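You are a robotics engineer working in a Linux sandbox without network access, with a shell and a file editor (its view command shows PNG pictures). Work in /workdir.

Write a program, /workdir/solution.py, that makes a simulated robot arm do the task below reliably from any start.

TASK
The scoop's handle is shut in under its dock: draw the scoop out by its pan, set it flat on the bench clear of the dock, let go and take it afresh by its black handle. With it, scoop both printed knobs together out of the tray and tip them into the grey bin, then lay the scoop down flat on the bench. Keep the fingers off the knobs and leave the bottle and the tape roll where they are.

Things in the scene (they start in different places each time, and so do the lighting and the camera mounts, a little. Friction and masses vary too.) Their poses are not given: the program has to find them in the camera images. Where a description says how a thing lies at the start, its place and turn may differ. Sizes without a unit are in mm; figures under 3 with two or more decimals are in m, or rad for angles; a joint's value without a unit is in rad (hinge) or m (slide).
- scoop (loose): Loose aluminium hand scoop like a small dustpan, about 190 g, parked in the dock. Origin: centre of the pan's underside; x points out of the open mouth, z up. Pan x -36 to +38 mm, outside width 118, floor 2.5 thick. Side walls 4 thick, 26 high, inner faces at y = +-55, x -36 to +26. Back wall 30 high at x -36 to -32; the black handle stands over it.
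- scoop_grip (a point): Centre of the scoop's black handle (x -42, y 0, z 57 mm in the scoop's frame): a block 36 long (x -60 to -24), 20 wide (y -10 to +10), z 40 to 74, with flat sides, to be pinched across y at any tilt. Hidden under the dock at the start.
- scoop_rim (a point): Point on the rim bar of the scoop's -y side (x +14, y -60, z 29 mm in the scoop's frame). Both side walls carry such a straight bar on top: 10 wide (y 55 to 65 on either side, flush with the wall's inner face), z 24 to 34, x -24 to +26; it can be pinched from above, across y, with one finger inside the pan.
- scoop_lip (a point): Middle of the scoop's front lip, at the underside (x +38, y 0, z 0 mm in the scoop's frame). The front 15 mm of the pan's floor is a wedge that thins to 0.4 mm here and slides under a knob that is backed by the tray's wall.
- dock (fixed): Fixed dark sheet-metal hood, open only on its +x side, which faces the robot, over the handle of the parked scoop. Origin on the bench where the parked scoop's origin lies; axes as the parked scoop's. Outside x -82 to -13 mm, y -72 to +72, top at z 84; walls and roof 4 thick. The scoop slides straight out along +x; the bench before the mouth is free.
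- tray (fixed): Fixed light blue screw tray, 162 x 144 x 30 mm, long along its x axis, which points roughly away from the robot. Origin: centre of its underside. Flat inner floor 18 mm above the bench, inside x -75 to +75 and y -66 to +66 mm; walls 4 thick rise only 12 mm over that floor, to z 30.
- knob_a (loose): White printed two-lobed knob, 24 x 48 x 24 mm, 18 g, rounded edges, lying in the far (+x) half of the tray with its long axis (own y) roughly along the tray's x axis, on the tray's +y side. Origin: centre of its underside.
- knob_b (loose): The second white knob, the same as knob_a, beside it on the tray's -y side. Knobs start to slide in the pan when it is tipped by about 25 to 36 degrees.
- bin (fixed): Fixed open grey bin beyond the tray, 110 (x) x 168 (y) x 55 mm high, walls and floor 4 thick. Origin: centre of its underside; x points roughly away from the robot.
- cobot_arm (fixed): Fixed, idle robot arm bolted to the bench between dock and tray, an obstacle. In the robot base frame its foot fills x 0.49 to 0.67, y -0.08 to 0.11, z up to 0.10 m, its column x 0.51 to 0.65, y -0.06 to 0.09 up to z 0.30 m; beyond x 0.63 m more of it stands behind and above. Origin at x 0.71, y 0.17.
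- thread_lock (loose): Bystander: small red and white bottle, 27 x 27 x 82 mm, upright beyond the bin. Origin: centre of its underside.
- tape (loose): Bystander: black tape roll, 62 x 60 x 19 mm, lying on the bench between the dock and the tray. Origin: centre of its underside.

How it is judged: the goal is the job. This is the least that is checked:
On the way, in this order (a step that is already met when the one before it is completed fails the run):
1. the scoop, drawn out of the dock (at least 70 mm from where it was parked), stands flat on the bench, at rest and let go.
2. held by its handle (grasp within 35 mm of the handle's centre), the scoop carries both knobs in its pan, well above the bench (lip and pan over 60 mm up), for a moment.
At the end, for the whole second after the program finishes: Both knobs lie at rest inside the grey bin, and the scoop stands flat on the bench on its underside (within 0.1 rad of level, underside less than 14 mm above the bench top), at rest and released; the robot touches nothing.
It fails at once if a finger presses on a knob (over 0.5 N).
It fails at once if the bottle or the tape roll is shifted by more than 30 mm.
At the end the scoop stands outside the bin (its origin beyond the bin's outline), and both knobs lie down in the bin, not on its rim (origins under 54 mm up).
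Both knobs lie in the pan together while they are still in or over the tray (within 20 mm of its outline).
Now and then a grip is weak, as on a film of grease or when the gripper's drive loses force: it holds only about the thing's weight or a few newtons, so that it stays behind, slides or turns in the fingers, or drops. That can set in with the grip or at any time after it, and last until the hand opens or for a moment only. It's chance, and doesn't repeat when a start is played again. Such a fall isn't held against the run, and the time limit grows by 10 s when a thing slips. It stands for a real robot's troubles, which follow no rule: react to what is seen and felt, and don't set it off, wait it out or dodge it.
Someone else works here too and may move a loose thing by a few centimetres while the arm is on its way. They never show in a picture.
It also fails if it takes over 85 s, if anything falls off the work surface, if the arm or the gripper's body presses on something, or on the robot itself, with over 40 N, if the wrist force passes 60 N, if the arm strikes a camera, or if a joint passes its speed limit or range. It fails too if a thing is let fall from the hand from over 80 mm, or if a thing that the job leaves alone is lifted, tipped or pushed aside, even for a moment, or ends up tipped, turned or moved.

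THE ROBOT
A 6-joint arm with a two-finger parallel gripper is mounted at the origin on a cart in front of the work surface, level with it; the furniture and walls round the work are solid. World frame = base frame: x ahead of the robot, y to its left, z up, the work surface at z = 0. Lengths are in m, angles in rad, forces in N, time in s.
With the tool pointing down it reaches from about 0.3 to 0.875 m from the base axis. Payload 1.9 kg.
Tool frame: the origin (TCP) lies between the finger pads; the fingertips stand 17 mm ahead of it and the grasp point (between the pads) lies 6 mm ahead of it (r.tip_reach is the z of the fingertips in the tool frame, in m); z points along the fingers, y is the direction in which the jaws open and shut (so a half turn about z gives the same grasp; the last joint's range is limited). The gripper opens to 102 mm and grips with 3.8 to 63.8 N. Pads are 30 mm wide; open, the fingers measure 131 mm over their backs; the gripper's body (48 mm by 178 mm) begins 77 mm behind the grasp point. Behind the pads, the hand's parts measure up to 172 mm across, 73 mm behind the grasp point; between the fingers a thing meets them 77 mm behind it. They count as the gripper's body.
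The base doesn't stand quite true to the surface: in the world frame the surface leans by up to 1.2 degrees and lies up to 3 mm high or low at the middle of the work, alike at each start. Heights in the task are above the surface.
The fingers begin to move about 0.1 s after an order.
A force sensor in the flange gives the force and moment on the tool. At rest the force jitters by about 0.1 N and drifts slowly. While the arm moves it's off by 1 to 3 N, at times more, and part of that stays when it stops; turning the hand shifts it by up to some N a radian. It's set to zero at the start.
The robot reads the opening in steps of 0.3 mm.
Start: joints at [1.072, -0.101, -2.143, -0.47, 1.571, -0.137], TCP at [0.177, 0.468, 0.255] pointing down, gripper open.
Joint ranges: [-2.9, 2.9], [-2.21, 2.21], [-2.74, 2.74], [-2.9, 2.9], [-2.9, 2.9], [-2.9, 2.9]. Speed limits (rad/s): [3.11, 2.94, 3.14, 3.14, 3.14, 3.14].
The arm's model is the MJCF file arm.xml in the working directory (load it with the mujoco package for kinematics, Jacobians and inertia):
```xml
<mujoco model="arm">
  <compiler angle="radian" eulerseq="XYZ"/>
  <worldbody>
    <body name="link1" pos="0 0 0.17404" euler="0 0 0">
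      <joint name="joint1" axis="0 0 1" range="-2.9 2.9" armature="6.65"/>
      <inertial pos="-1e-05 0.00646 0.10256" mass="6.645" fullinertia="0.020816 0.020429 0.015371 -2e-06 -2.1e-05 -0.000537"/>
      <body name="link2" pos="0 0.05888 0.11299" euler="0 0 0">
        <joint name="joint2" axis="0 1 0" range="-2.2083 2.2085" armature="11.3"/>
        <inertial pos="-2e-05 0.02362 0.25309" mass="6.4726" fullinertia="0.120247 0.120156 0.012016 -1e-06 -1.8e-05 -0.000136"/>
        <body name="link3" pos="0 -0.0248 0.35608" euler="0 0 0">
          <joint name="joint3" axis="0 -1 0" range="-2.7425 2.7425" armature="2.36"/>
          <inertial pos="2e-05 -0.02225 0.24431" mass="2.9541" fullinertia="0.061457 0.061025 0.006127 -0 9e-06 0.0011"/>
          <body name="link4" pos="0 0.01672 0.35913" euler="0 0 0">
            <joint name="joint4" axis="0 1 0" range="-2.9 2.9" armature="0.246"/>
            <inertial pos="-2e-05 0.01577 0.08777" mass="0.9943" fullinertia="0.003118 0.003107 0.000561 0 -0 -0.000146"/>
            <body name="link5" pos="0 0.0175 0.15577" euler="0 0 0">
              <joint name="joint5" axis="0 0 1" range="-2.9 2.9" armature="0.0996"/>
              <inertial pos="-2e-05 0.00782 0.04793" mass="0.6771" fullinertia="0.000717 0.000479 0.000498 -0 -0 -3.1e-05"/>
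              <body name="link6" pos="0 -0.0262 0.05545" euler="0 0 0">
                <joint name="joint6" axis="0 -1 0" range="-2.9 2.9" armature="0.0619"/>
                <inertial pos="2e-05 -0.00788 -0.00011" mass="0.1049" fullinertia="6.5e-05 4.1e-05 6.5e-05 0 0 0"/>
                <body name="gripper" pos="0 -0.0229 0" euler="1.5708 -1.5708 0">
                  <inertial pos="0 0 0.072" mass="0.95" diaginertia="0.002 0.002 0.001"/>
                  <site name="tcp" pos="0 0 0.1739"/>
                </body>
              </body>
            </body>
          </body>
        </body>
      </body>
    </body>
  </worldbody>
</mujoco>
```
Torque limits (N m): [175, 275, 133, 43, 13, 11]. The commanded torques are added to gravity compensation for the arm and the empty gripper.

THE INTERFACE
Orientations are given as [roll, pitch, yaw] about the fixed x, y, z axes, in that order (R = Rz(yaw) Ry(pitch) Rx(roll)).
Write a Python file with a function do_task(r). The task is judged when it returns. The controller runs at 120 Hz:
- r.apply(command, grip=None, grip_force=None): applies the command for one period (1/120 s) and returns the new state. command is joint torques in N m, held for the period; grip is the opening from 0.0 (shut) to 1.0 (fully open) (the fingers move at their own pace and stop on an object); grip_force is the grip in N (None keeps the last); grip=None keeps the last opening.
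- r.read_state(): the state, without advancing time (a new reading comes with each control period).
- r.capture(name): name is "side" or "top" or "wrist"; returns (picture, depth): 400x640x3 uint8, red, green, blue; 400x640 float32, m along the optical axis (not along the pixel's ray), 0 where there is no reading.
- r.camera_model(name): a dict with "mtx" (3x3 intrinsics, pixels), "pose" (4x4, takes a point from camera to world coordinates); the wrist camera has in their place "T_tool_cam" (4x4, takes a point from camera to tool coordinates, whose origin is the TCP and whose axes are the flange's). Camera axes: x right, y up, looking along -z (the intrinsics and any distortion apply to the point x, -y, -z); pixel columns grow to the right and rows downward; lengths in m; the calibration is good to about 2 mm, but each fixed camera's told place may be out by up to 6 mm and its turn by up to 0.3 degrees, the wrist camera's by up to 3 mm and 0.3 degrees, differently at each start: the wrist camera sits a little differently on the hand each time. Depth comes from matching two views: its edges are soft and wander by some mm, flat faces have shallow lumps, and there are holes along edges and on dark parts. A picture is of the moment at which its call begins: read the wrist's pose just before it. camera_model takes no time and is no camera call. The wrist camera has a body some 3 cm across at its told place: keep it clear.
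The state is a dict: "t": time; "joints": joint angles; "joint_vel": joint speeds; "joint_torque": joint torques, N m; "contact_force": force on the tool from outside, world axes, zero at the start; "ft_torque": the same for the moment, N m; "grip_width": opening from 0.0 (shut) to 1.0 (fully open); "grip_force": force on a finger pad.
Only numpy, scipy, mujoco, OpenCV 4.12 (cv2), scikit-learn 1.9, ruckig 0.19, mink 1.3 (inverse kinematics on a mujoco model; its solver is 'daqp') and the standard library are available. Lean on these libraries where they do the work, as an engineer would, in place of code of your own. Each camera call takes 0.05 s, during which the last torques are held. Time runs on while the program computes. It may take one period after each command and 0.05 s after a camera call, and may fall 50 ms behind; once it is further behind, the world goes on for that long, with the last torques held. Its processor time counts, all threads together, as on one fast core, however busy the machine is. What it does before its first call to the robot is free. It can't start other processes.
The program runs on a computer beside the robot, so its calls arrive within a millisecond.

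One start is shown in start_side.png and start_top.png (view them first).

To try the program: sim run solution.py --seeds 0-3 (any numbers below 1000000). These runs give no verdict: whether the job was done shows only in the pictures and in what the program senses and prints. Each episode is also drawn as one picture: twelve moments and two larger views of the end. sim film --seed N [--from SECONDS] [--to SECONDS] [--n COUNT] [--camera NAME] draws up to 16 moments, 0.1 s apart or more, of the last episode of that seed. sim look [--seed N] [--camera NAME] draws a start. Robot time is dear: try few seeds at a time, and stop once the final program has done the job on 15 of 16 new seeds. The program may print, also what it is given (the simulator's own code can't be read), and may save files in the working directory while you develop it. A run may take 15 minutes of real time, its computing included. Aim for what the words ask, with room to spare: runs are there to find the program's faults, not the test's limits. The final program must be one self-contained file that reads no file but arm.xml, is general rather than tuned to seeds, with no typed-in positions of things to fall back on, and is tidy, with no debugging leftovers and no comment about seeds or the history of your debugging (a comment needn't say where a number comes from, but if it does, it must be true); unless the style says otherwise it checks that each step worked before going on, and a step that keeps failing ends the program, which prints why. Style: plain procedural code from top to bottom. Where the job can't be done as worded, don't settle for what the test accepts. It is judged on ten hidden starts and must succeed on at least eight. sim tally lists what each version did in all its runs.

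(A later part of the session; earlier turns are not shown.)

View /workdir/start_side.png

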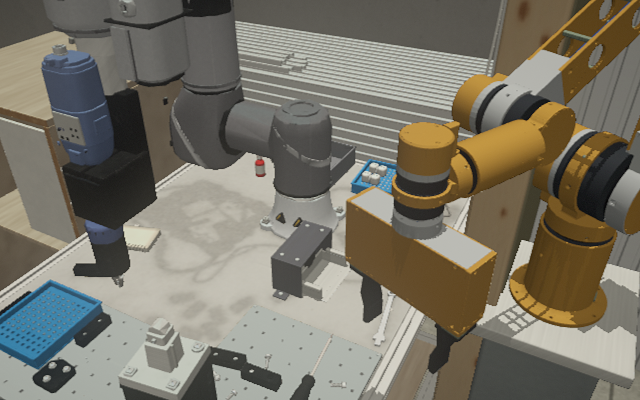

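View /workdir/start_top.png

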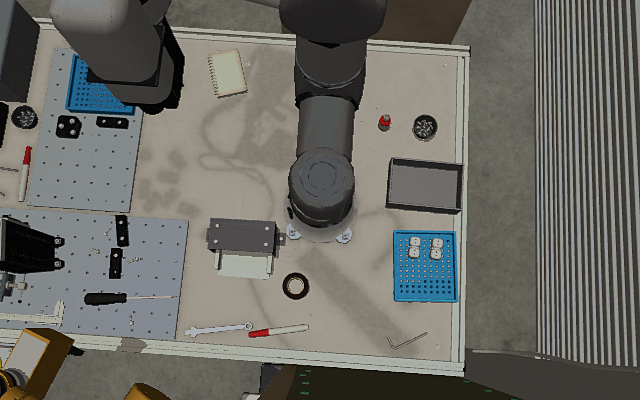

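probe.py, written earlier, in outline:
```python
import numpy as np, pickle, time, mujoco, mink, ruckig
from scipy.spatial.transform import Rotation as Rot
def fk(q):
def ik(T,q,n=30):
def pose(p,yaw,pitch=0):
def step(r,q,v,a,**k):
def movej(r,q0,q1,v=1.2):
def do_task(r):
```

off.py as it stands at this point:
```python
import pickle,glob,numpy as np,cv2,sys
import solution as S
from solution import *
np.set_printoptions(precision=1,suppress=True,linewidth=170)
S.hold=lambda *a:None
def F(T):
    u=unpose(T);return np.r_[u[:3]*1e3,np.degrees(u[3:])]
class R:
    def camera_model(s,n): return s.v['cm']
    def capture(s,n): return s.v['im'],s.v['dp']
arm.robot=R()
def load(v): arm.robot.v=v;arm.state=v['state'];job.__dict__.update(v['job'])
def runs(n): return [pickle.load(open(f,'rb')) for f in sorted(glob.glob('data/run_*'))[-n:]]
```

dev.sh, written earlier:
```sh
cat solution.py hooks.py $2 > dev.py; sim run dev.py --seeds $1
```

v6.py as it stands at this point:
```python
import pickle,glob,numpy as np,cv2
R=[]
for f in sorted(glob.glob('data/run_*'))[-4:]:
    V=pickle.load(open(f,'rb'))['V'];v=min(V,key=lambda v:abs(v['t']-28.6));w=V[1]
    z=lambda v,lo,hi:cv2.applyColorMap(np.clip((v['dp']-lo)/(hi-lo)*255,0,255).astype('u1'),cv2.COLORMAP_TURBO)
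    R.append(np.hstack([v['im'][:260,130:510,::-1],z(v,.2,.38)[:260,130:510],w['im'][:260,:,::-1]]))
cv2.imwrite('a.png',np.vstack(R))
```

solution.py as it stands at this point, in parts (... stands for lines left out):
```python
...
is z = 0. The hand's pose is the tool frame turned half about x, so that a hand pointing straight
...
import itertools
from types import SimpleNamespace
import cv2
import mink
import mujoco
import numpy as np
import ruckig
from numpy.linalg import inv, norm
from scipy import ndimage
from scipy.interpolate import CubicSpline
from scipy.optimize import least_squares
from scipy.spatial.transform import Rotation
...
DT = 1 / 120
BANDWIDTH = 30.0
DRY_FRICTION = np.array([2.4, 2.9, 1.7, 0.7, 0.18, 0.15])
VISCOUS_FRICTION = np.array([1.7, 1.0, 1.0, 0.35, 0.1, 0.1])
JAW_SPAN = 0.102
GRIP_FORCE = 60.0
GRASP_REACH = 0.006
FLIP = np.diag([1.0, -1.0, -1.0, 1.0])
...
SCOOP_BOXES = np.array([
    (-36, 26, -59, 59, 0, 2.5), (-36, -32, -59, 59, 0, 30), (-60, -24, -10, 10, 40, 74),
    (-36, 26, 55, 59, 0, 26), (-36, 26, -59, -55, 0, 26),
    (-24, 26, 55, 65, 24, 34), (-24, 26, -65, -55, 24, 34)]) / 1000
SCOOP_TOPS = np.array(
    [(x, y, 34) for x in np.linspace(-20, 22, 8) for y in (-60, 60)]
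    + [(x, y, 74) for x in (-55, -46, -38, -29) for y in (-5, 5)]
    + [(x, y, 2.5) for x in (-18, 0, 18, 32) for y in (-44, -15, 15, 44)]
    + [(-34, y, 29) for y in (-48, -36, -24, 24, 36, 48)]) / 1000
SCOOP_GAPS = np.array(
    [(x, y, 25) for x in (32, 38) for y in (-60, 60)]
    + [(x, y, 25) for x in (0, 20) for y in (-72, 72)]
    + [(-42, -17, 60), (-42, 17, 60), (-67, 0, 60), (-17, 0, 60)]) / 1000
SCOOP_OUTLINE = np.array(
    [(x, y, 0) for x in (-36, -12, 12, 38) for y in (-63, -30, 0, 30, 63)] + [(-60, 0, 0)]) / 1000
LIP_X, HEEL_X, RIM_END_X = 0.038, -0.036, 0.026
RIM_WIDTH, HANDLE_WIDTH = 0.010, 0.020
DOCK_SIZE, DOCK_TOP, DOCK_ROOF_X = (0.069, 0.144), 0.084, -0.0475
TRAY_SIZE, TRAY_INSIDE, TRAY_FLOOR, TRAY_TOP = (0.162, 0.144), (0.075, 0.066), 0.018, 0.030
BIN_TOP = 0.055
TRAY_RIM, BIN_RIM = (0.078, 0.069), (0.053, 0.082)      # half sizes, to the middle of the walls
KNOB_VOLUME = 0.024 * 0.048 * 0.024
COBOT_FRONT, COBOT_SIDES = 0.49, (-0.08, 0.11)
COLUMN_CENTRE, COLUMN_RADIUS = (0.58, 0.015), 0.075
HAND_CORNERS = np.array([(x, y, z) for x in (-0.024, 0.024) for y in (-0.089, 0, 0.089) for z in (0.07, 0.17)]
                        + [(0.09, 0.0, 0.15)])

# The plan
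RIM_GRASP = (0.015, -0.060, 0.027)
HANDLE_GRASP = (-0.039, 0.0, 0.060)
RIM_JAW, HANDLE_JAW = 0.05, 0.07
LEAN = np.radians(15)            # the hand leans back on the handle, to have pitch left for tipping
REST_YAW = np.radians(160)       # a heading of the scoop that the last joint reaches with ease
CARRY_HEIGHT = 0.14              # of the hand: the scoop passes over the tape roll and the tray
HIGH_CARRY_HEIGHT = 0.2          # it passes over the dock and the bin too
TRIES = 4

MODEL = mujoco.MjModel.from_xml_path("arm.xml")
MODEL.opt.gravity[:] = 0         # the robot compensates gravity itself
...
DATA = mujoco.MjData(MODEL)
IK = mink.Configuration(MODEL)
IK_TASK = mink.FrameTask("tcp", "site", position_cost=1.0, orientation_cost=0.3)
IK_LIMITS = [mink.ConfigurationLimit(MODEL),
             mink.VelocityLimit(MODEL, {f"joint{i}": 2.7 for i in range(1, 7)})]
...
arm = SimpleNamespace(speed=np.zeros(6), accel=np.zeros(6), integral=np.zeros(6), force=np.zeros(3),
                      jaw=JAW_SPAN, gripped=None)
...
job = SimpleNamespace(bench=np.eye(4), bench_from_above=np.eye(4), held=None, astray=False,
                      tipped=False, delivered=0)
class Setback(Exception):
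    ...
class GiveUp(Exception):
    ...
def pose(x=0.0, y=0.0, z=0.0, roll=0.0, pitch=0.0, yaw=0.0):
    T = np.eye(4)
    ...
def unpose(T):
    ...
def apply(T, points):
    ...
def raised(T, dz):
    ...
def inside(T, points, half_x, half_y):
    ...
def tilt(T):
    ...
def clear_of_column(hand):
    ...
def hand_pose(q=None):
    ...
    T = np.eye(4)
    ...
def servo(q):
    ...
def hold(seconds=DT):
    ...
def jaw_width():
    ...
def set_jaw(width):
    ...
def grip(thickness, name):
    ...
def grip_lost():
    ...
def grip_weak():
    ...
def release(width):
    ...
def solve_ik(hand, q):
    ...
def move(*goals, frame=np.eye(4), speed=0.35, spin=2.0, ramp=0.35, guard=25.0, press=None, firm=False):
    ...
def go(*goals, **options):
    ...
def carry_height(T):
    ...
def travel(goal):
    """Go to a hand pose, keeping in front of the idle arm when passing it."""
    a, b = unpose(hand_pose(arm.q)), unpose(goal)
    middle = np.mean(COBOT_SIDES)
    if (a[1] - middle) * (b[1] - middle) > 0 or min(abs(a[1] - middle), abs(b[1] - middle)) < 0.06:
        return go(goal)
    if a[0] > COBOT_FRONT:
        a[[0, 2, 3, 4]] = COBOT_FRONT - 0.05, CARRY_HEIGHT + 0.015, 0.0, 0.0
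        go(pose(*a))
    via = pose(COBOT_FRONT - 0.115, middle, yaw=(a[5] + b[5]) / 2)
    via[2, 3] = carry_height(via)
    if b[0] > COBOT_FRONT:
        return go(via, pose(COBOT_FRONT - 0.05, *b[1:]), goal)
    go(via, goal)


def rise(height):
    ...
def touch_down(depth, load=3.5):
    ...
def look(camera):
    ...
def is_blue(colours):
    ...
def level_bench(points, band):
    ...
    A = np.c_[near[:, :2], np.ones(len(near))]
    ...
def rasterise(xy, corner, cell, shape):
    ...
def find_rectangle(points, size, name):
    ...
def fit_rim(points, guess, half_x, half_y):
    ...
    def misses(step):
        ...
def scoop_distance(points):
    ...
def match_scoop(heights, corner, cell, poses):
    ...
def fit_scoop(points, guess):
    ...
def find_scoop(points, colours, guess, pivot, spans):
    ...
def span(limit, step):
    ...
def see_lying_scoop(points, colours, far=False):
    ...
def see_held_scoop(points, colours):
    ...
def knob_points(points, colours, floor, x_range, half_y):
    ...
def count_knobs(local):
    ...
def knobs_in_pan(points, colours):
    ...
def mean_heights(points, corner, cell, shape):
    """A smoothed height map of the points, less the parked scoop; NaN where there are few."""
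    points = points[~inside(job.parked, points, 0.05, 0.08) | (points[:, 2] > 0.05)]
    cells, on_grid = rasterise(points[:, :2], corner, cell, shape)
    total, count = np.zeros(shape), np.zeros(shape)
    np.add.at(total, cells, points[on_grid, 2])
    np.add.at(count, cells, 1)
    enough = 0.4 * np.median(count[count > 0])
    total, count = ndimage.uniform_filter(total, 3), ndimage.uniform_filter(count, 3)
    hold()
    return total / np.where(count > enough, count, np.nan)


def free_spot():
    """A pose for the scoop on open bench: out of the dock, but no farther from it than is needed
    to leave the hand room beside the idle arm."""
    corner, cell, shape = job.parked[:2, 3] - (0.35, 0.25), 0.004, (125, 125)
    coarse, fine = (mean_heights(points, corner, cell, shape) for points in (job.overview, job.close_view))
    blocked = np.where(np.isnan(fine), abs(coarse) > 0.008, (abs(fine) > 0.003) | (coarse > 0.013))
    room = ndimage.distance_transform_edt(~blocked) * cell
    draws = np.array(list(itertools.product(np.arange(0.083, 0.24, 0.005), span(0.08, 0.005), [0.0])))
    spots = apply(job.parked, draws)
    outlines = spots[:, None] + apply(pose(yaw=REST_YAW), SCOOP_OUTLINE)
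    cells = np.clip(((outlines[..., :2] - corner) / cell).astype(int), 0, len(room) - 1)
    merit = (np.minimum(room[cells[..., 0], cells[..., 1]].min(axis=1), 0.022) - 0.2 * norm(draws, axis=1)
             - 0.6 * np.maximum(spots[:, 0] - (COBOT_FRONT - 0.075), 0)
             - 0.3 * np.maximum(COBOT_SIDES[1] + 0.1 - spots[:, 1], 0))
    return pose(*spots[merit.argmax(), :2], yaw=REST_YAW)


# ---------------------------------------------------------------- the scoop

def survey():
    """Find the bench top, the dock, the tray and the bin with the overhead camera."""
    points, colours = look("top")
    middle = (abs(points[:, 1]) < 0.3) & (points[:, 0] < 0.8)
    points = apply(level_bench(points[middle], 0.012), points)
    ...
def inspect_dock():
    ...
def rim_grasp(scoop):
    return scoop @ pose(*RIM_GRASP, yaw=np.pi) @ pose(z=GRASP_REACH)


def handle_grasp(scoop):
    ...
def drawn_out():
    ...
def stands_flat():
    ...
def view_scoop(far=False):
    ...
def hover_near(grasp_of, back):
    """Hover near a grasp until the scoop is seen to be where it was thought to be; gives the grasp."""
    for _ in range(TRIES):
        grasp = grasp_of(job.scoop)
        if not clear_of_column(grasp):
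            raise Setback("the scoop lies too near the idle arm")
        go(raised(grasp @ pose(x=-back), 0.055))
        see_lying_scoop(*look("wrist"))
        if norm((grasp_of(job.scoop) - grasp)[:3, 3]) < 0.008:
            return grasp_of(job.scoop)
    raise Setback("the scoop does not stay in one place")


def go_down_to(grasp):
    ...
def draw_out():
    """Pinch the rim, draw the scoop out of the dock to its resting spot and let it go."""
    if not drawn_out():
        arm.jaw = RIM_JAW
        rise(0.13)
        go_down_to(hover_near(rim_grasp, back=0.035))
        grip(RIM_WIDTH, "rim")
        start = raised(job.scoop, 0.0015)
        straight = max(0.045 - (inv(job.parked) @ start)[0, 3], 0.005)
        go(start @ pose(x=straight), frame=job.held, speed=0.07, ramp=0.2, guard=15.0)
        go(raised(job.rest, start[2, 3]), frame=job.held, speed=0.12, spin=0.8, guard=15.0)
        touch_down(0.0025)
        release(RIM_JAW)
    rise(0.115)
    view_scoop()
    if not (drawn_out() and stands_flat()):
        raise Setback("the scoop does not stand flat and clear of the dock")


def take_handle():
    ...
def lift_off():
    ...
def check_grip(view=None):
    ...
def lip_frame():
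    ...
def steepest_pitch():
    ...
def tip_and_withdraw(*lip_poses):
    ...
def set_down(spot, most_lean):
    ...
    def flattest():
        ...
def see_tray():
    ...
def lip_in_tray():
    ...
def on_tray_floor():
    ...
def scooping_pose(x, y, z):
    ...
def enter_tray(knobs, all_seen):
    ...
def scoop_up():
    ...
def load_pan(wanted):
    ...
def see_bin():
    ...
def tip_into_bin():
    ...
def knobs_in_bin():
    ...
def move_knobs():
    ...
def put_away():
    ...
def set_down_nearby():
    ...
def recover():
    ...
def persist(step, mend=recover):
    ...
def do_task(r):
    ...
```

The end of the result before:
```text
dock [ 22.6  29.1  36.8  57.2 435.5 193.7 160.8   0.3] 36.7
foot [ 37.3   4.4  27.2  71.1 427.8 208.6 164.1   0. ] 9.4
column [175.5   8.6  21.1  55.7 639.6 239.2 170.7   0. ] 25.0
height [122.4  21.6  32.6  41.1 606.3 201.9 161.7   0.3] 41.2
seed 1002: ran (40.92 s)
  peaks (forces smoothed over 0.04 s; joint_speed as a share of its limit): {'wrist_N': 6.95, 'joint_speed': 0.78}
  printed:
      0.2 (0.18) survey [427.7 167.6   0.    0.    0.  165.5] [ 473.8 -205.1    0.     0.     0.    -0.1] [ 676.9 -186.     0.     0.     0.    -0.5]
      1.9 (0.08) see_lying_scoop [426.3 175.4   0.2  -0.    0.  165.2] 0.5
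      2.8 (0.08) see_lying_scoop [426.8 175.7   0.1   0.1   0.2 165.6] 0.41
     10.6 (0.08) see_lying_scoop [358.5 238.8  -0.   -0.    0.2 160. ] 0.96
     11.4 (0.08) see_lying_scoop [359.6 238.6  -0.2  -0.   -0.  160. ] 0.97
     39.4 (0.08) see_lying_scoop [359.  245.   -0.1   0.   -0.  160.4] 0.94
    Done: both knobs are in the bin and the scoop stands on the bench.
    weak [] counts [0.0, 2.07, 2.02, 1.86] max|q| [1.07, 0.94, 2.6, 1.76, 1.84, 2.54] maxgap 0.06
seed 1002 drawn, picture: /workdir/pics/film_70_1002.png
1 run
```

```bash
cd /workdir; cat ed.py - > e1.py <<'E'
rep('= COBOT_FRONT - 0.05, CARRY_HEIGHT + 0.015, 0.0, 0.0','= COBOT_FRONT - 0.08, CARRY_HEIGHT + 0.02, 0.0, 0.0')
rep('pose(COBOT_FRONT - 0.05, *b[1:])','pose(COBOT_FRONT - 0.08, *b[1:])')
rep('COBOT_FRONT - 0.115','COBOT_FRONT - 0.125')
rep('''    if a[0] > COBOT_FRONT:
''','''    if a[0] > COBOT_FRONT - 0.05 and a[1] < middle or a[0] > COBOT_FRONT:
''' if False else '''    if a[0] > COBOT_FRONT:
''')
open('solution.py','w').write(s)
E
python3 e1.py; python3 t7.py; python3 - <<'E'
from probe import *
for z in (.14,.2):
  for yaw in (0,1.4): print(ik(pose([.365,.015,z],yaw),np.array([-.2,0,-2.5,-.9,1.57,-.2-yaw])).round(2))
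E
```

```text
dock [ 23.4  39.6  46.8  62.2 435.5 193.7 160.8   0.3] 39.3
foot [ 46.9   8.   30.6  76.1 472.4 199.9 157.4   0. ] 19.2
column [175.5  10.8  21.1  55.7 639.6 239.2 170.7   0. ] 25.0
height [128.1  28.8  39.5  41.1 606.3 201.9 161.7   0.3] 41.2
[-0.15 -0.26 -2.67 -0.84  1.57 -0.15]
[-0.15 -0.26 -2.67 -0.84  1.57 -1.55]
[-0.15 -0.47 -2.57 -0.53  1.57 -0.15]
[-0.15 -0.47 -2.57 -0.53  1.57 -1.55]
```

```bash
cd /workdir; sim run solution.py --seeds 2000-2007 | grep -v -e drawn -e printed:
```

```text
seed 2000: ran (40.44 s)
  peaks (forces smoothed over 0.04 s; joint_speed as a share of its limit): {'wrist_N': 4.68, 'joint_speed': 0.75}
    Done: both knobs are in the bin and the scoop stands on the bench.
seed 2001: ran (40.63 s)
  peaks (forces smoothed over 0.04 s; joint_speed as a share of its limit): {'wrist_N': 6.49, 'joint_speed': 0.71}
    Done: both knobs are in the bin and the scoop stands on the bench.
seed 2002: ran (41.06 s)
  peaks (forces smoothed over 0.04 s; joint_speed as a share of its limit): {'wrist_N': 5.12, 'joint_speed': 0.76}
    Done: both knobs are in the bin and the scoop stands on the bench.
seed 2003: ran (40.83 s)
  peaks (forces smoothed over 0.04 s; joint_speed as a share of its limit): {'wrist_N': 6.97, 'joint_speed': 0.79}
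    Done: both knobs are in the bin and the scoop stands on the bench.
seed 2004: ran (39.13 s, 0.05 s of it while the program computed)
  peaks (forces smoothed over 0.04 s; joint_speed as a share of its limit): {'wrist_N': 24.45, 'joint_speed': 0.67}
    draw_out: the scoop slipped out of the fingers
    draw_out: the hand met something on its way
    draw_out: the hand met something on its way
    draw_out: the hand met something on its way
    draw_out: the scoop slipped out of the fingers
    Stopped: draw_out keeps failing: the scoop slipped out of the fingers
seed 2005: ran (40.58 s)
  peaks (forces smoothed over 0.04 s; joint_speed as a share of its limit): {'wrist_N': 3.59, 'joint_speed': 0.75}
    Done: both knobs are in the bin and the scoop stands on the bench.
seed 2006: ran (41.13 s)
  peaks (forces smoothed over 0.04 s; joint_speed as a share of its limit): {'wrist_N': 6.51, 'joint_speed': 0.79}
    Done: both knobs are in the bin and the scoop stands on the bench.
seed 2007: ran (40.57 s)
  peaks (forces smoothed over 0.04 s; joint_speed as a share of its limit): {'wrist_N': 4.1, 'joint_speed': 0.73}
    Done: both knobs are in the bin and the scoop stands on the bench.
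8 run
```

```bash
cd /workdir; sim film --seed 2004 --from 3 --to 11 --n 16 --camera wrist; sim film --seed 2004 --from 11 --to 39 --n 16 --camera wrist;python3 -c "
import cv2,numpy as np,glob,os
f=sorted(glob.glob('pics/part_*_2004.png'),key=os.path.getmtime)[-2:];cv2.imwrite('a.png',np.vstack([cv2.imread(x) for x in f]));cv2.imwrite('b.png',cv2.imread(glob.glob('pics/film_*_2004.png')[0]))"
```

View /workdir/a.png

View /workdir/b.png

```text
picture: /workdir/pics/part_12_2004.png
picture: /workdir/pics/part_13_2004.png
```

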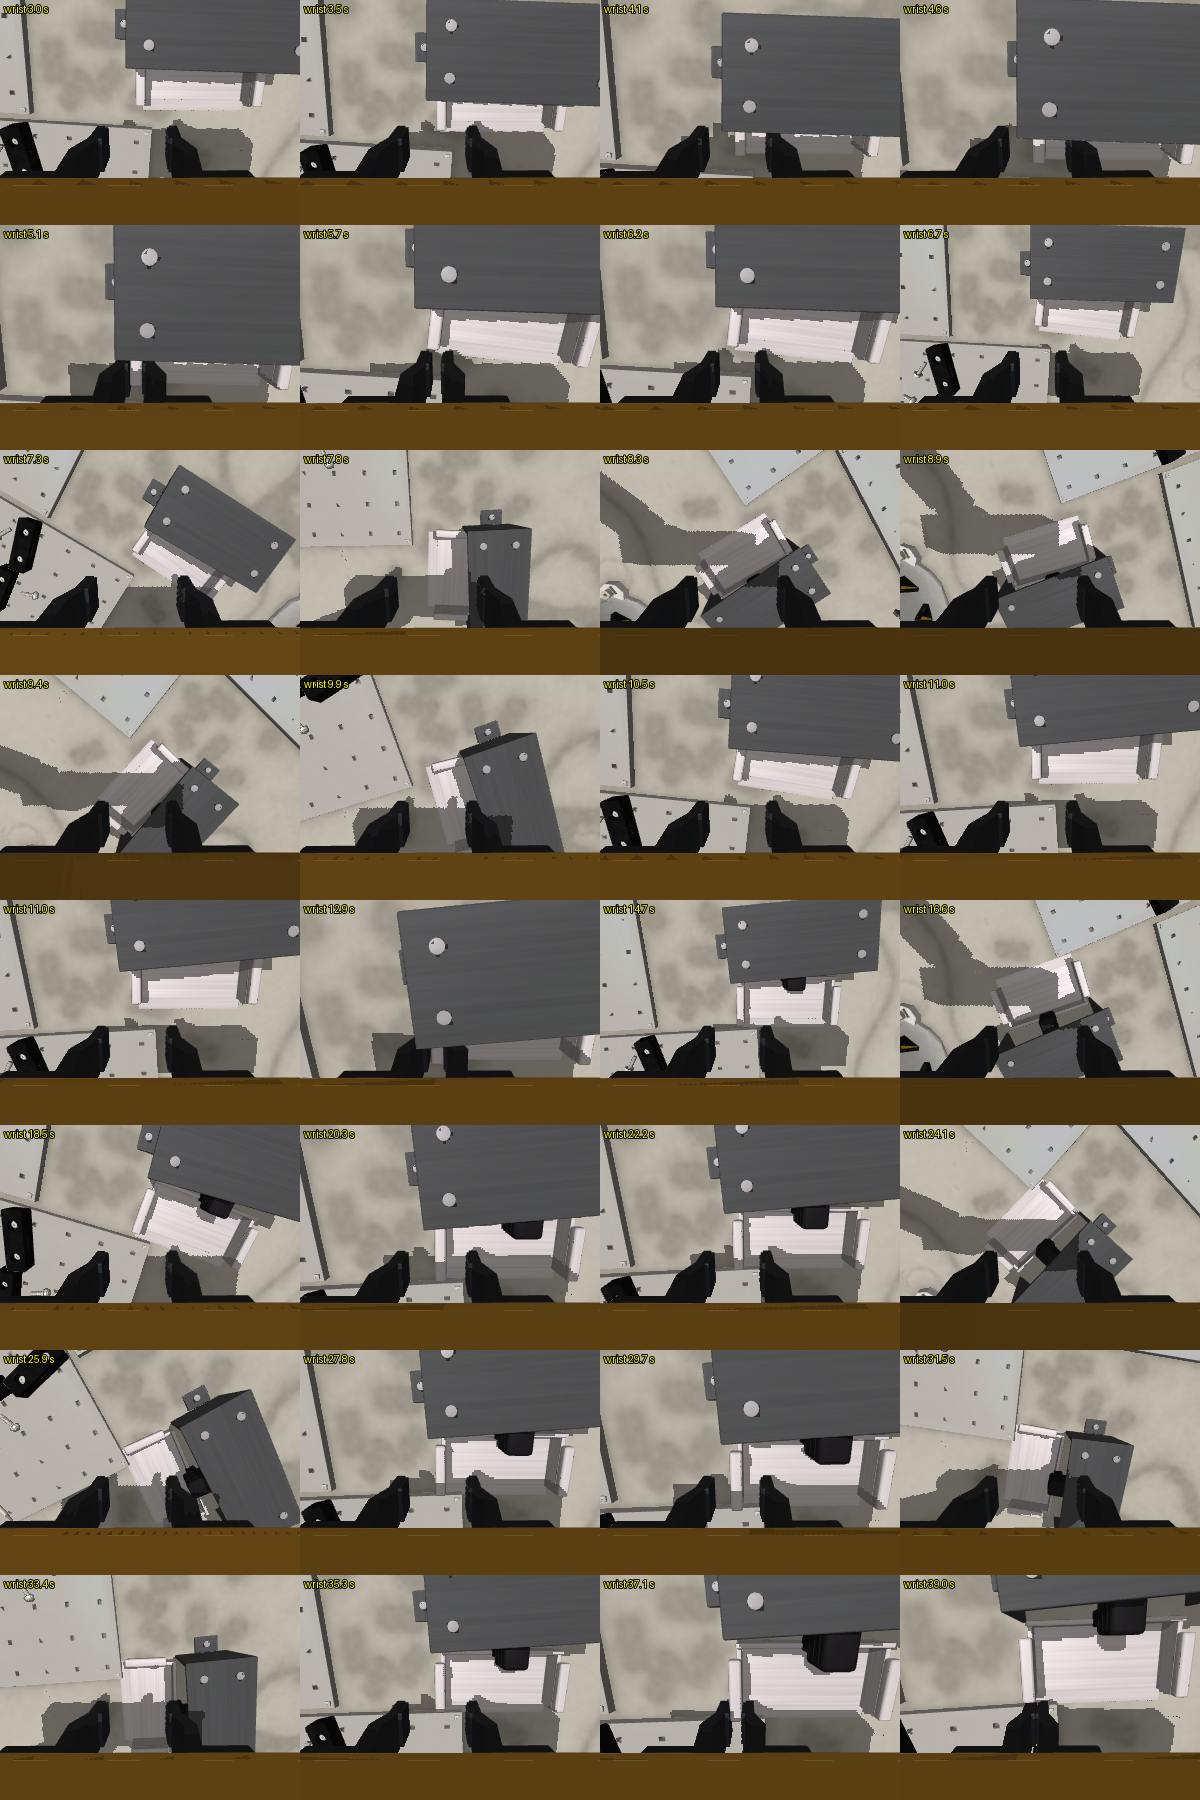

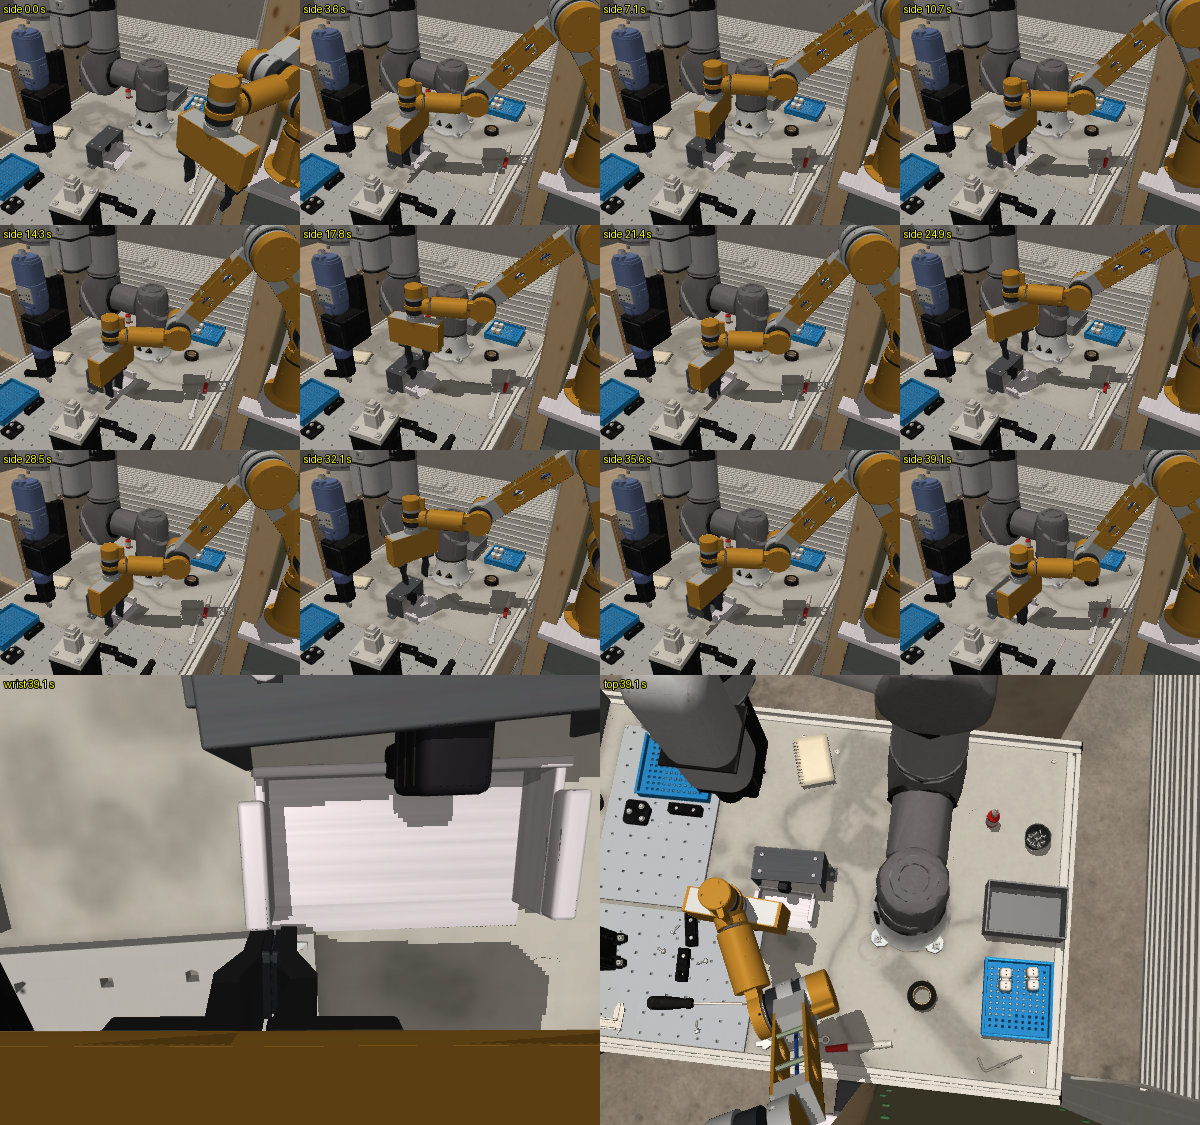

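```bash
cd /workdir; cat ed.py - > e1.py <<'E'
rep('''SCOOP_OUTLINE = np.array(
    [(x, y, 0) for x in (-36, -12, 12, 38) for y in (-63, -30, 0, 30, 63)] + [(-60, 0, 0)]) / 1000''','''PAN_OUTLINE = np.array([(x, y, 0) for x in np.linspace(-36, 38, 6) for y in (-60, -40, -20, 0, 20, 40, 60)]) / 1000''')
rep('DOCK_SIZE, DOCK_TOP, DOCK_ROOF_X = (0.069, 0.144), 0.084, -0.0475','DOCK_SIZE, DOCK_TOP, DOCK_ROOF_X, DOCK_MOUTH_X = (0.069, 0.144), 0.084, -0.0475, -0.013')
cut('def free_spot','# ---------------------------------------------------------------- the scoop','''def room_on_bench():
    """A function that gives the signed distance of points from the clutter round the dock and from
    the dock's mouth."""
    corner, cell, shape = job.parked[:2, 3] - (0.35, 0.25), 0.004, (125, 125)
    coarse, fine = (mean_heights(points, corner, cell, shape) for points in (job.overview, job.close_view))
    blocked = np.where(np.isnan(fine), abs(coarse) > 0.008, (abs(fine) > 0.003) | (coarse > 0.013))
    distance = (ndimage.distance_transform_edt(~blocked) - ndimage.distance_transform_edt(blocked)) * cell

    def room(points):
        cells = np.clip(((points[..., :2] - corner) / cell).astype(int), 0, len(distance) - 1)
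        before_mouth = apply(inv(job.parked), points)[..., 0] - DOCK_MOUTH_X
        return np.minimum(distance[cells[..., 0], cells[..., 1]], before_mouth + 0.008)

    return room


def free_spot():
    """A pose for the scoop on open bench: out of the dock, but no farther from it than is needed
    to leave the hand room beside the idle arm."""
    draws = np.array(list(itertools.product(np.arange(0.083, 0.24, 0.005), span(0.1, 0.005), [0.0])))
    spots = apply(job.parked, draws)
    room = room_on_bench()(spots[:, None] + apply(pose(yaw=REST_YAW), PAN_OUTLINE)).min(axis=1)
    merit = (np.minimum(room, 0.025) - 0.2 * norm(draws, axis=1)
             - 0.6 * np.maximum(spots[:, 0] - (COBOT_FRONT - 0.075), 0)
             - 0.3 * np.maximum(COBOT_SIDES[1] + 0.1 - spots[:, 1], 0))
    return pose(*spots[merit.argmax(), :2], yaw=REST_YAW)


def way_out():
    """The scoop's way to its resting spot: straight out until the pan has left the dock, then by
    the waypoint that keeps it best clear of the clutter."""
    x, y, z, _, _, yaw = unpose(job.scoop)
    start = pose(x, y, z, yaw=yaw)
    rear = apply(inv(job.parked) @ start, PAN_OUTLINE)[:, 0].min()
    out = pose(*job.parked[:2, 0] * max(DOCK_MOUTH_X + 0.007 - rear, 0.0)) @ start
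    room, shares = room_on_bench(), np.linspace(0, 1, 20)[:, None, None]
    shifts = np.array(list(itertools.product(np.arange(0, 0.06, 0.01), span(0.045, 0.005), [0.0])))
    shifts = shifts @ job.parked[:3, :3].T
    first = apply(out, PAN_OUTLINE)
    turning = np.array([apply(pose(yaw=yaw + share * (REST_YAW - yaw)), PAN_OUTLINE) for share in shares.ravel()])
    costs = []
    for shift in shifts:
        waypoint = out[:3, 3] + shift
        leg = job.rest[:3, 3] - waypoint
        swept = np.r_[first + shares[::2] * shift, turning + waypoint + shares * leg]
        squeeze = np.maximum(0.016 - room(swept).min(axis=1), 0)
        costs.append(200 * (squeeze ** 2).sum() + norm(shift) + norm(leg) - 0.1 * shift @ job.parked[:3, 0])
        if len(costs) % 20 == 0:
            hold()
    return out, pose(*shifts[np.argmin(costs)]) @ out, raised(job.rest, z)


''')
rep('''    points = points[~inside(job.parked, points, 0.05, 0.08) | (points[:, 2] > 0.05)]
''','''    points = points[~inside(job.parked @ pose(x=-0.025), points, 0.072, 0.08) & (points[:, 2] < 0.15)]
''')
rep('less the parked scoop; NaN','less the dock and the parked scoop; NaN')
cut('        start = raised(job.scoop, 0.0015)','        touch_down(0.0025)','''        out, waypoint, rest = (raised(T, 0.0015) for T in way_out())
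        go(out, frame=job.held, speed=0.06, ramp=0.2, guard=12.0)
        go(waypoint, frame=job.held, speed=0.08, ramp=0.2, guard=12.0)
        go(rest, frame=job.held, speed=0.1, spin=0.8, guard=12.0)
''')
rep('''    """A smoothed height map of the points, less the dock and the parked scoop; NaN where there are few."""''','''    """A smoothed map of the heights of what is on the bench besides the dock and the parked scoop;
    NaN where there are few points."""''')
open('solution.py','w').write(s)
E
python3 e1.py
cat > t8.py <<'E'
from off import *
out=[];seen=set()
for f in sorted(glob.glob('data/run_*'))[::-1]:
    try: V=pickle.load(open(f,'rb'))['V']
    except Exception: continue
    key=round(V[1]['job']['parked'][0,3],2),round(V[1]['job']['parked'][1,3],2)
    if key in seen or len(out)==8: continue
    seen.add(key)
    load(V[0]);job.bench=job.bench_from_above=np.eye(4);survey();arm.robot.v=V[1];arm.state=V[1]['state'];S.go=lambda *a,**k:None;inspect_dock()
    X,Y=np.meshgrid(.7-np.arange(450)*.001,.42-np.arange(400)*.001,indexing='ij');r=room_on_bench()(np.dstack([X,Y,X*0]))
    im=np.dstack([np.clip(r*6000,0,200).astype('u1')]*3);im[r<0]=(0,0,160)
    W=[job.scoop,*way_out()];print([F(inv(job.parked)@T)[[0,1]].round().tolist() for T in W[1:]],F(job.parked)[[0,1,5]])
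    for T,c in zip(W,[(255,255,255),(0,255,0),(255,120,0),(0,255,255)]):
        p=apply(T,PAN_OUTLINE[[0,6,41,35]]);cv2.polylines(im,[np.c_[(.42-p[:,1])*1e3,(.7-p[:,0])*1e3].astype('i4')],True,c)
    out.append(im)
while len(out)<8: out.append(out[0]*0)
cv2.imwrite('a.png',np.vstack([np.hstack(out[:4]),np.hstack(out[4:])]))
E
bash dev.sh 2004-2004; python3 t8.py
```

View /workdir/a.png

```text
seed 2004: ran (37.63 s)
  peaks (forces smoothed over 0.04 s; joint_speed as a share of its limit): {'wrist_N': 23.33, 'joint_speed': 0.67}
  printed:
      0.2 (0.18) survey [588.4 275.    0.    0.    0.  182.9] [ 424.8 -223.     0.     0.     0.     1.8] [ 607.2 -221.6    0.     0.     0.     0.8]
      2.0 (0.08) see_lying_scoop [587.8 278.4   0.3   0.1  -0.2 183.8] 0.56
      3.0 (0.08) see_lying_scoop [588.6 278.7   0.2  -0.1   0.7 183.9] 0.43
      5.5 guard stop 12.0 [119.  494.9   2.8  -0.2   0.5 182.2]
    draw_out: the hand met something on its way
      8.9 (0.08) see_lying_scoop [566.  274.3   0.2   0.1  -0.2 183.8] 0.74
     11.0 (0.08) see_lying_scoop [568.6 278.7   0.    0.    0.2 184. ] 0.74
     13.3 guard stop 12.0 [117.7 494.    0.3   0.3   0.2 182.2]
    draw_out: the hand met something on its way
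     16.6 (0.08) see_lying_scoop [562.4 275.3   0.5   0.3  -0.4 184.2] 0.71
     18.7 (0.08) see_lying_scoop [564.9 279.5   0.3   0.2   0.3 184.5] 0.71
     20.9 guard stop 12.0 [116.8 495.4   0.3   0.3   0.3 182.7]
    draw_out: the hand met something on its way
     24.3 (0.08) see_lying_scoop [562.6 276.5   0.6   0.4   0.2 184.6] 0.74
     26.3 (0.08) see_lying_scoop [564.5 280.8   0.5   0.3   0.3 185.1] 0.74
     28.5 guard stop 12.0 [117.  496.7   0.8   0.2   0.4 183.3]
    draw_out: the hand met something on its way
     31.9 (0.08) see_lying_scoop [562.9 278.4   0.6   0.3   0.2 185.2] 0.68
     33.9 (0.08) see_lying_scoop [565.2 282.6   0.4   0.3   0.2 185.8] 0.69
     36.1 guard stop 12.0 [117.7 497.9   0.7   0.3   0.4 184. ]
    draw_out: the hand met something on its way
    Stopped: draw_out keeps failing: the hand met something on its way
    weak [] counts [] max|q| [1.07, 0.73, 2.21, 1.0, 1.6, 2.49] maxgap 0.06
seed 2004 drawn, picture: /workdir/pics/film_79_2004.png
1 run
[[30.0, -0.0], [80.0, 35.0], [178.0, 40.0]] [587.8 278.4 183.8]
[[30.0, -0.0], [40.0, -15.0], [83.0, -45.0]] [426.3 175.4 165.2]
[[30.0, -0.0], [80.0, -5.0], [178.0, -10.0]] [593.7 219.3 181.6]
[[30.0, -0.0], [80.0, -5.0], [188.0, -15.0]] [601.7 218.3 186.5]
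[[30.0, -0.0], [80.0, 35.0], [158.0, 10.0]] [549.1 232.9 178.5]
[[30.0, -0.0], [80.0, -0.0], [238.0, 10.0]] [649.5 182.6 168.5]
```

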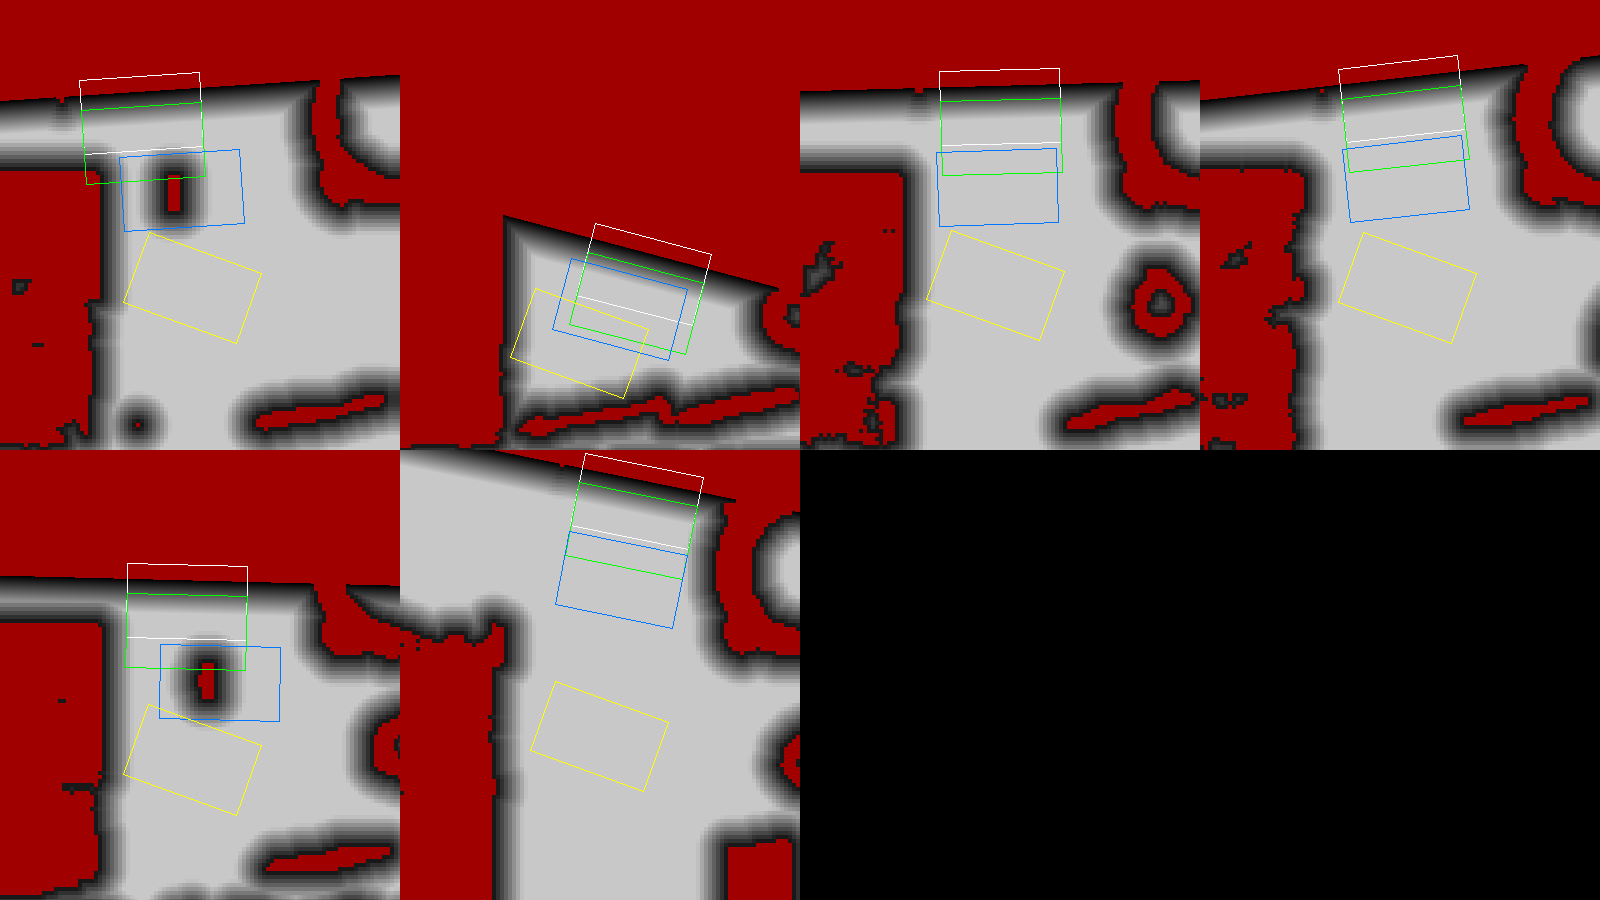

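```bash
cd /workdir; cat > t9.py <<'E'
from off import *
f=sorted(glob.glob('data/run_*'))[-1];V=pickle.load(open(f,'rb'))['V']
load(V[0]);job.bench=job.bench_from_above=np.eye(4);survey();arm.robot.v=V[1];arm.state=V[1]['state'];S.go=lambda *a,**k:None;inspect_dock()
p=job.close_view;k=(abs(p[:,0]-.505)<.03)&(abs(p[:,1]-.245)<.02);q=p[k];print(len(q),np.percentile(q[:,2],[50,90,95,99,99.9,100])*1e3,(q[:,2]>.004).sum())
print('in hand',apply(inv(hand_pose()),q[q[:,2]>.004]).min(0)*1e3,apply(inv(hand_pose()),q[q[:,2]>.004]).max(0)*1e3)
k=(abs(p[:,0]-.5)<.02)&(abs(p[:,1]-.34)<.015);print('plate',np.median(p[k,2]))
v=V[1];cv2.imwrite('a.png',np.hstack([v['im'][...,::-1],cv2.applyColorMap(np.clip((v['dp']-.1)/.25*255,0,255).astype('u1'),cv2.COLORMAP_TURBO)]))
E
python3 t9.py
```

View /workdir/a.png

```text
3819 [  0.    1.1   2.3 139.4 144.3 145.9] 190
in hand [-10.5 -51.6 -24.9] [ 13.3 -48.1   9.5]
plate 0.010273917491089204
```

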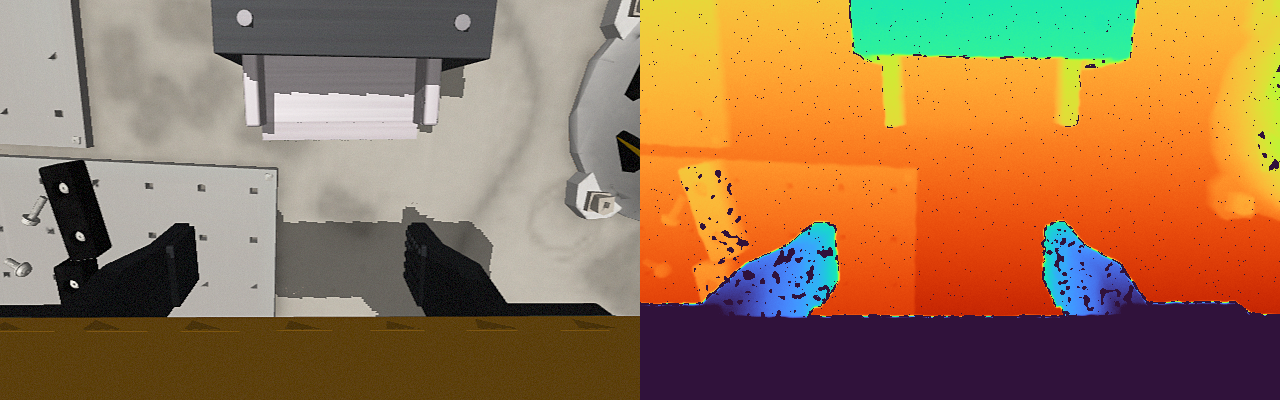

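```bash
cd /workdir; cat ed.py - > e1.py <<'E'
rep('(points[:, 2] < 0.15)]','(points[:, 2] < 0.09)]')
rep('''    return scoop @ pose(*RIM_GRASP, yaw=np.pi) @ pose(z=GRASP_REACH)''','''    """The hand's pose on the rim bar; it leans away from the dock."""
    return scoop @ pose(*RIM_GRASP, pitch=-RIM_LEAN, yaw=np.pi) @ pose(z=GRASP_REACH)''')
rep('RIM_JAW, HANDLE_JAW = 0.05, 0.07\n','RIM_JAW, HANDLE_JAW = 0.05, 0.07\nRIM_LEAN = np.radians(10)\n')
cut('def way_out','# ---------------------------------------------------------------- the scoop','''def way_out():
    """The scoop's poses on its way to the resting spot: straight out until the pan has left the
    dock, then by the waypoint that keeps it best clear of the clutter. If something lies close
    before the lip, the nose is raised over it; the dock's roof leaves no room to lift the heel."""
    x, y, z, _, _, yaw = unpose(job.scoop)
    start, outwards = pose(x, y, z + 0.0015, yaw=yaw), job.parked[:3, 0]
    rear = apply(inv(job.parked) @ start, PAN_OUTLINE)[:, 0].min()
    straight = max(DOCK_MOUTH_X + 0.007 - rear, 0.0)
    room = room_on_bench()
    lip = apply(start, PAN_OUTLINE[PAN_OUTLINE[:, 0] > 0.03])
    blocked = room(lip + straight * outwards).min() < 0.006
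    out = pose(*(straight + 0.006 * blocked) * outwards) @ start

    shifts = np.array(list(itertools.product(np.arange(0, 0.06, 0.01), span(0.045, 0.005), [0.0])))
    shifts, costs = shifts @ job.parked[:3, :3].T, []
    shares = np.linspace(0, 1, 20)[:, None, None]
    turning = np.array([apply(pose(yaw=yaw + share * (REST_YAW - yaw)), PAN_OUTLINE) for share in shares.ravel()])
    for shift in shifts:
        leg = job.rest[:3, 3] - out[:3, 3] - shift
        swept = out[:3, 3] + np.r_[turning[0] + shares[::2] * shift, turning + shift + shares * leg]
        squeeze = np.maximum(0.016 - room(swept).min(axis=1), 0)
        costs.append(200 * (squeeze ** 2).sum() + norm(shift) + norm(leg) - 0.1 * shift @ outwards)
        if len(costs) % 20 == 0:
            hold()
    way = [out, pose(*shifts[np.argmin(costs)]) @ out]
    if blocked:
        nose_up = pose(x=HEEL_X, z=0.001, pitch=-0.22) @ pose(x=-HEEL_X)
        way = [T @ nose_up for T in (pose(*min(straight, 0.012) * outwards) @ start, *way)]
    return way + [raised(job.rest, start[2, 3])]


''')
cut('        out, waypoint, rest = ','        touch_down(0.0025)','''        for goal in way_out():
            far = norm((goal - job.scoop)[:3, 3]) > 0.06
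            go(goal, frame=job.held, speed=0.1 if far else 0.05, spin=0.6, ramp=0.2, guard=12.0)
''')
rep('hover_near(rim_grasp, back=0.035)','hover_near(rim_grasp, back=0.025)')
rep('go(raised(grasp @ pose(x=-back), 0.055))','go(raised(grasp @ pose(x=-back), 0.055))')
open('solution.py','w').write(s)
E
python3 e1.py; python3 t8.py; bash dev.sh 2004-2004; bash dev.sh 1002-1002; sim film --seed 2004 --from 4.6 --to 10 --n 12 --camera wrist; cp $(ls -t pics/part_*_2004.png | head -1) b.png
```

View /workdir/b.png

```text
[[11.0, 0.0], [35.0, 0.0], [85.0, 45.0], [178.0, 40.0]] [587.8 278.4 183.8]
[[30.0, -0.0], [40.0, -15.0], [83.0, -45.0]] [426.3 175.4 165.2]
[[30.0, -0.0], [80.0, -5.0], [178.0, -10.0]] [593.7 219.3 181.6]
[[30.0, -0.0], [80.0, -5.0], [188.0, -15.0]] [601.7 218.3 186.5]
[[30.0, -0.0], [80.0, 5.0], [133.0, 15.0]] [549.1 232.9 178.5]
[[30.0, -0.0], [80.0, -0.0], [238.0, 10.0]] [649.5 182.6 168.5]
seed 2004: ran (41.89 s, 0.2 s of it while the program computed)
  peaks (forces smoothed over 0.04 s; joint_speed as a share of its limit): {'wrist_N': 9.01, 'joint_speed': 0.71}
  printed:
      0.2 (0.18) survey [588.4 275.    0.    0.    0.  182.9] [ 424.8 -223.     0.     0.     0.     1.8] [ 607.2 -221.6    0.     0.     0.     0.8]
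      2.0 (0.08) see_lying_scoop [587.8 278.4   0.3   0.1  -0.2 183.8] 0.56
      3.0 (0.13) see_lying_scoop [588.6 278.4   0.2   0.1   0.3 183.4] 0.5
     12.6 (0.08) see_lying_scoop [410.5 222.9   0.4   0.2  -0.3 159.8] 0.96
     13.4 (0.08) see_lying_scoop [411.7 222.5   0.6   0.2  -0.4 159.3] 0.97
     40.4 (0.08) see_lying_scoop [412.5 227.1   0.5   0.2  -0.2 160. ] 0.94
    Done: both knobs are in the bin and the scoop stands on the bench.
    weak [] counts [0.01, 2.23, 2.02, 1.8] max|q| [1.07, 0.78, 2.67, 1.78, 1.89, 2.59] maxgap 0.06
seed 2004 drawn, picture: /workdir/pics/film_80_2004.png
1 run
seed 1002: ran (42.14 s, 0.2 s of it while the program computed)
  peaks (forces smoothed over 0.04 s; joint_speed as a share of its limit): {'wrist_N': 5.89, 'joint_speed': 0.79}
  printed:
      0.2 (0.18) survey [427.7 167.6   0.    0.    0.  165.5] [ 473.8 -205.1    0.     0.     0.    -0.1] [ 676.9 -186.     0.     0.     0.    -0.5]
      1.9 (0.08) see_lying_scoop [426.3 175.4   0.2  -0.    0.  165.2] 0.5
      2.8 (0.08) see_lying_scoop [425.8 175.9  -0.   -0.    0.1 165.1] 0.46
     11.5 (0.08) see_lying_scoop [358.9 239.1   0.1   0.1   0.3 160.3] 0.99
     12.3 (0.08) see_lying_scoop [359.9 238.7  -0.2   0.    0.1 160. ] 0.97
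     40.6 (0.13) see_lying_scoop [358.3 239.8  -0.2  -0.    0.3 160.1] 0.94
    Done: both knobs are in the bin and the scoop stands on the bench.
    weak [(4.6, 8.2)] counts [0.01, 2.11, 2.01, 1.79] max|q| [1.07, 0.95, 2.6, 1.76, 1.83, 2.54] maxgap 0.06
seed 1002 drawn, picture: /workdir/pics/film_81_1002.png
1 run
picture: /workdir/pics/part_14_2004.png
```

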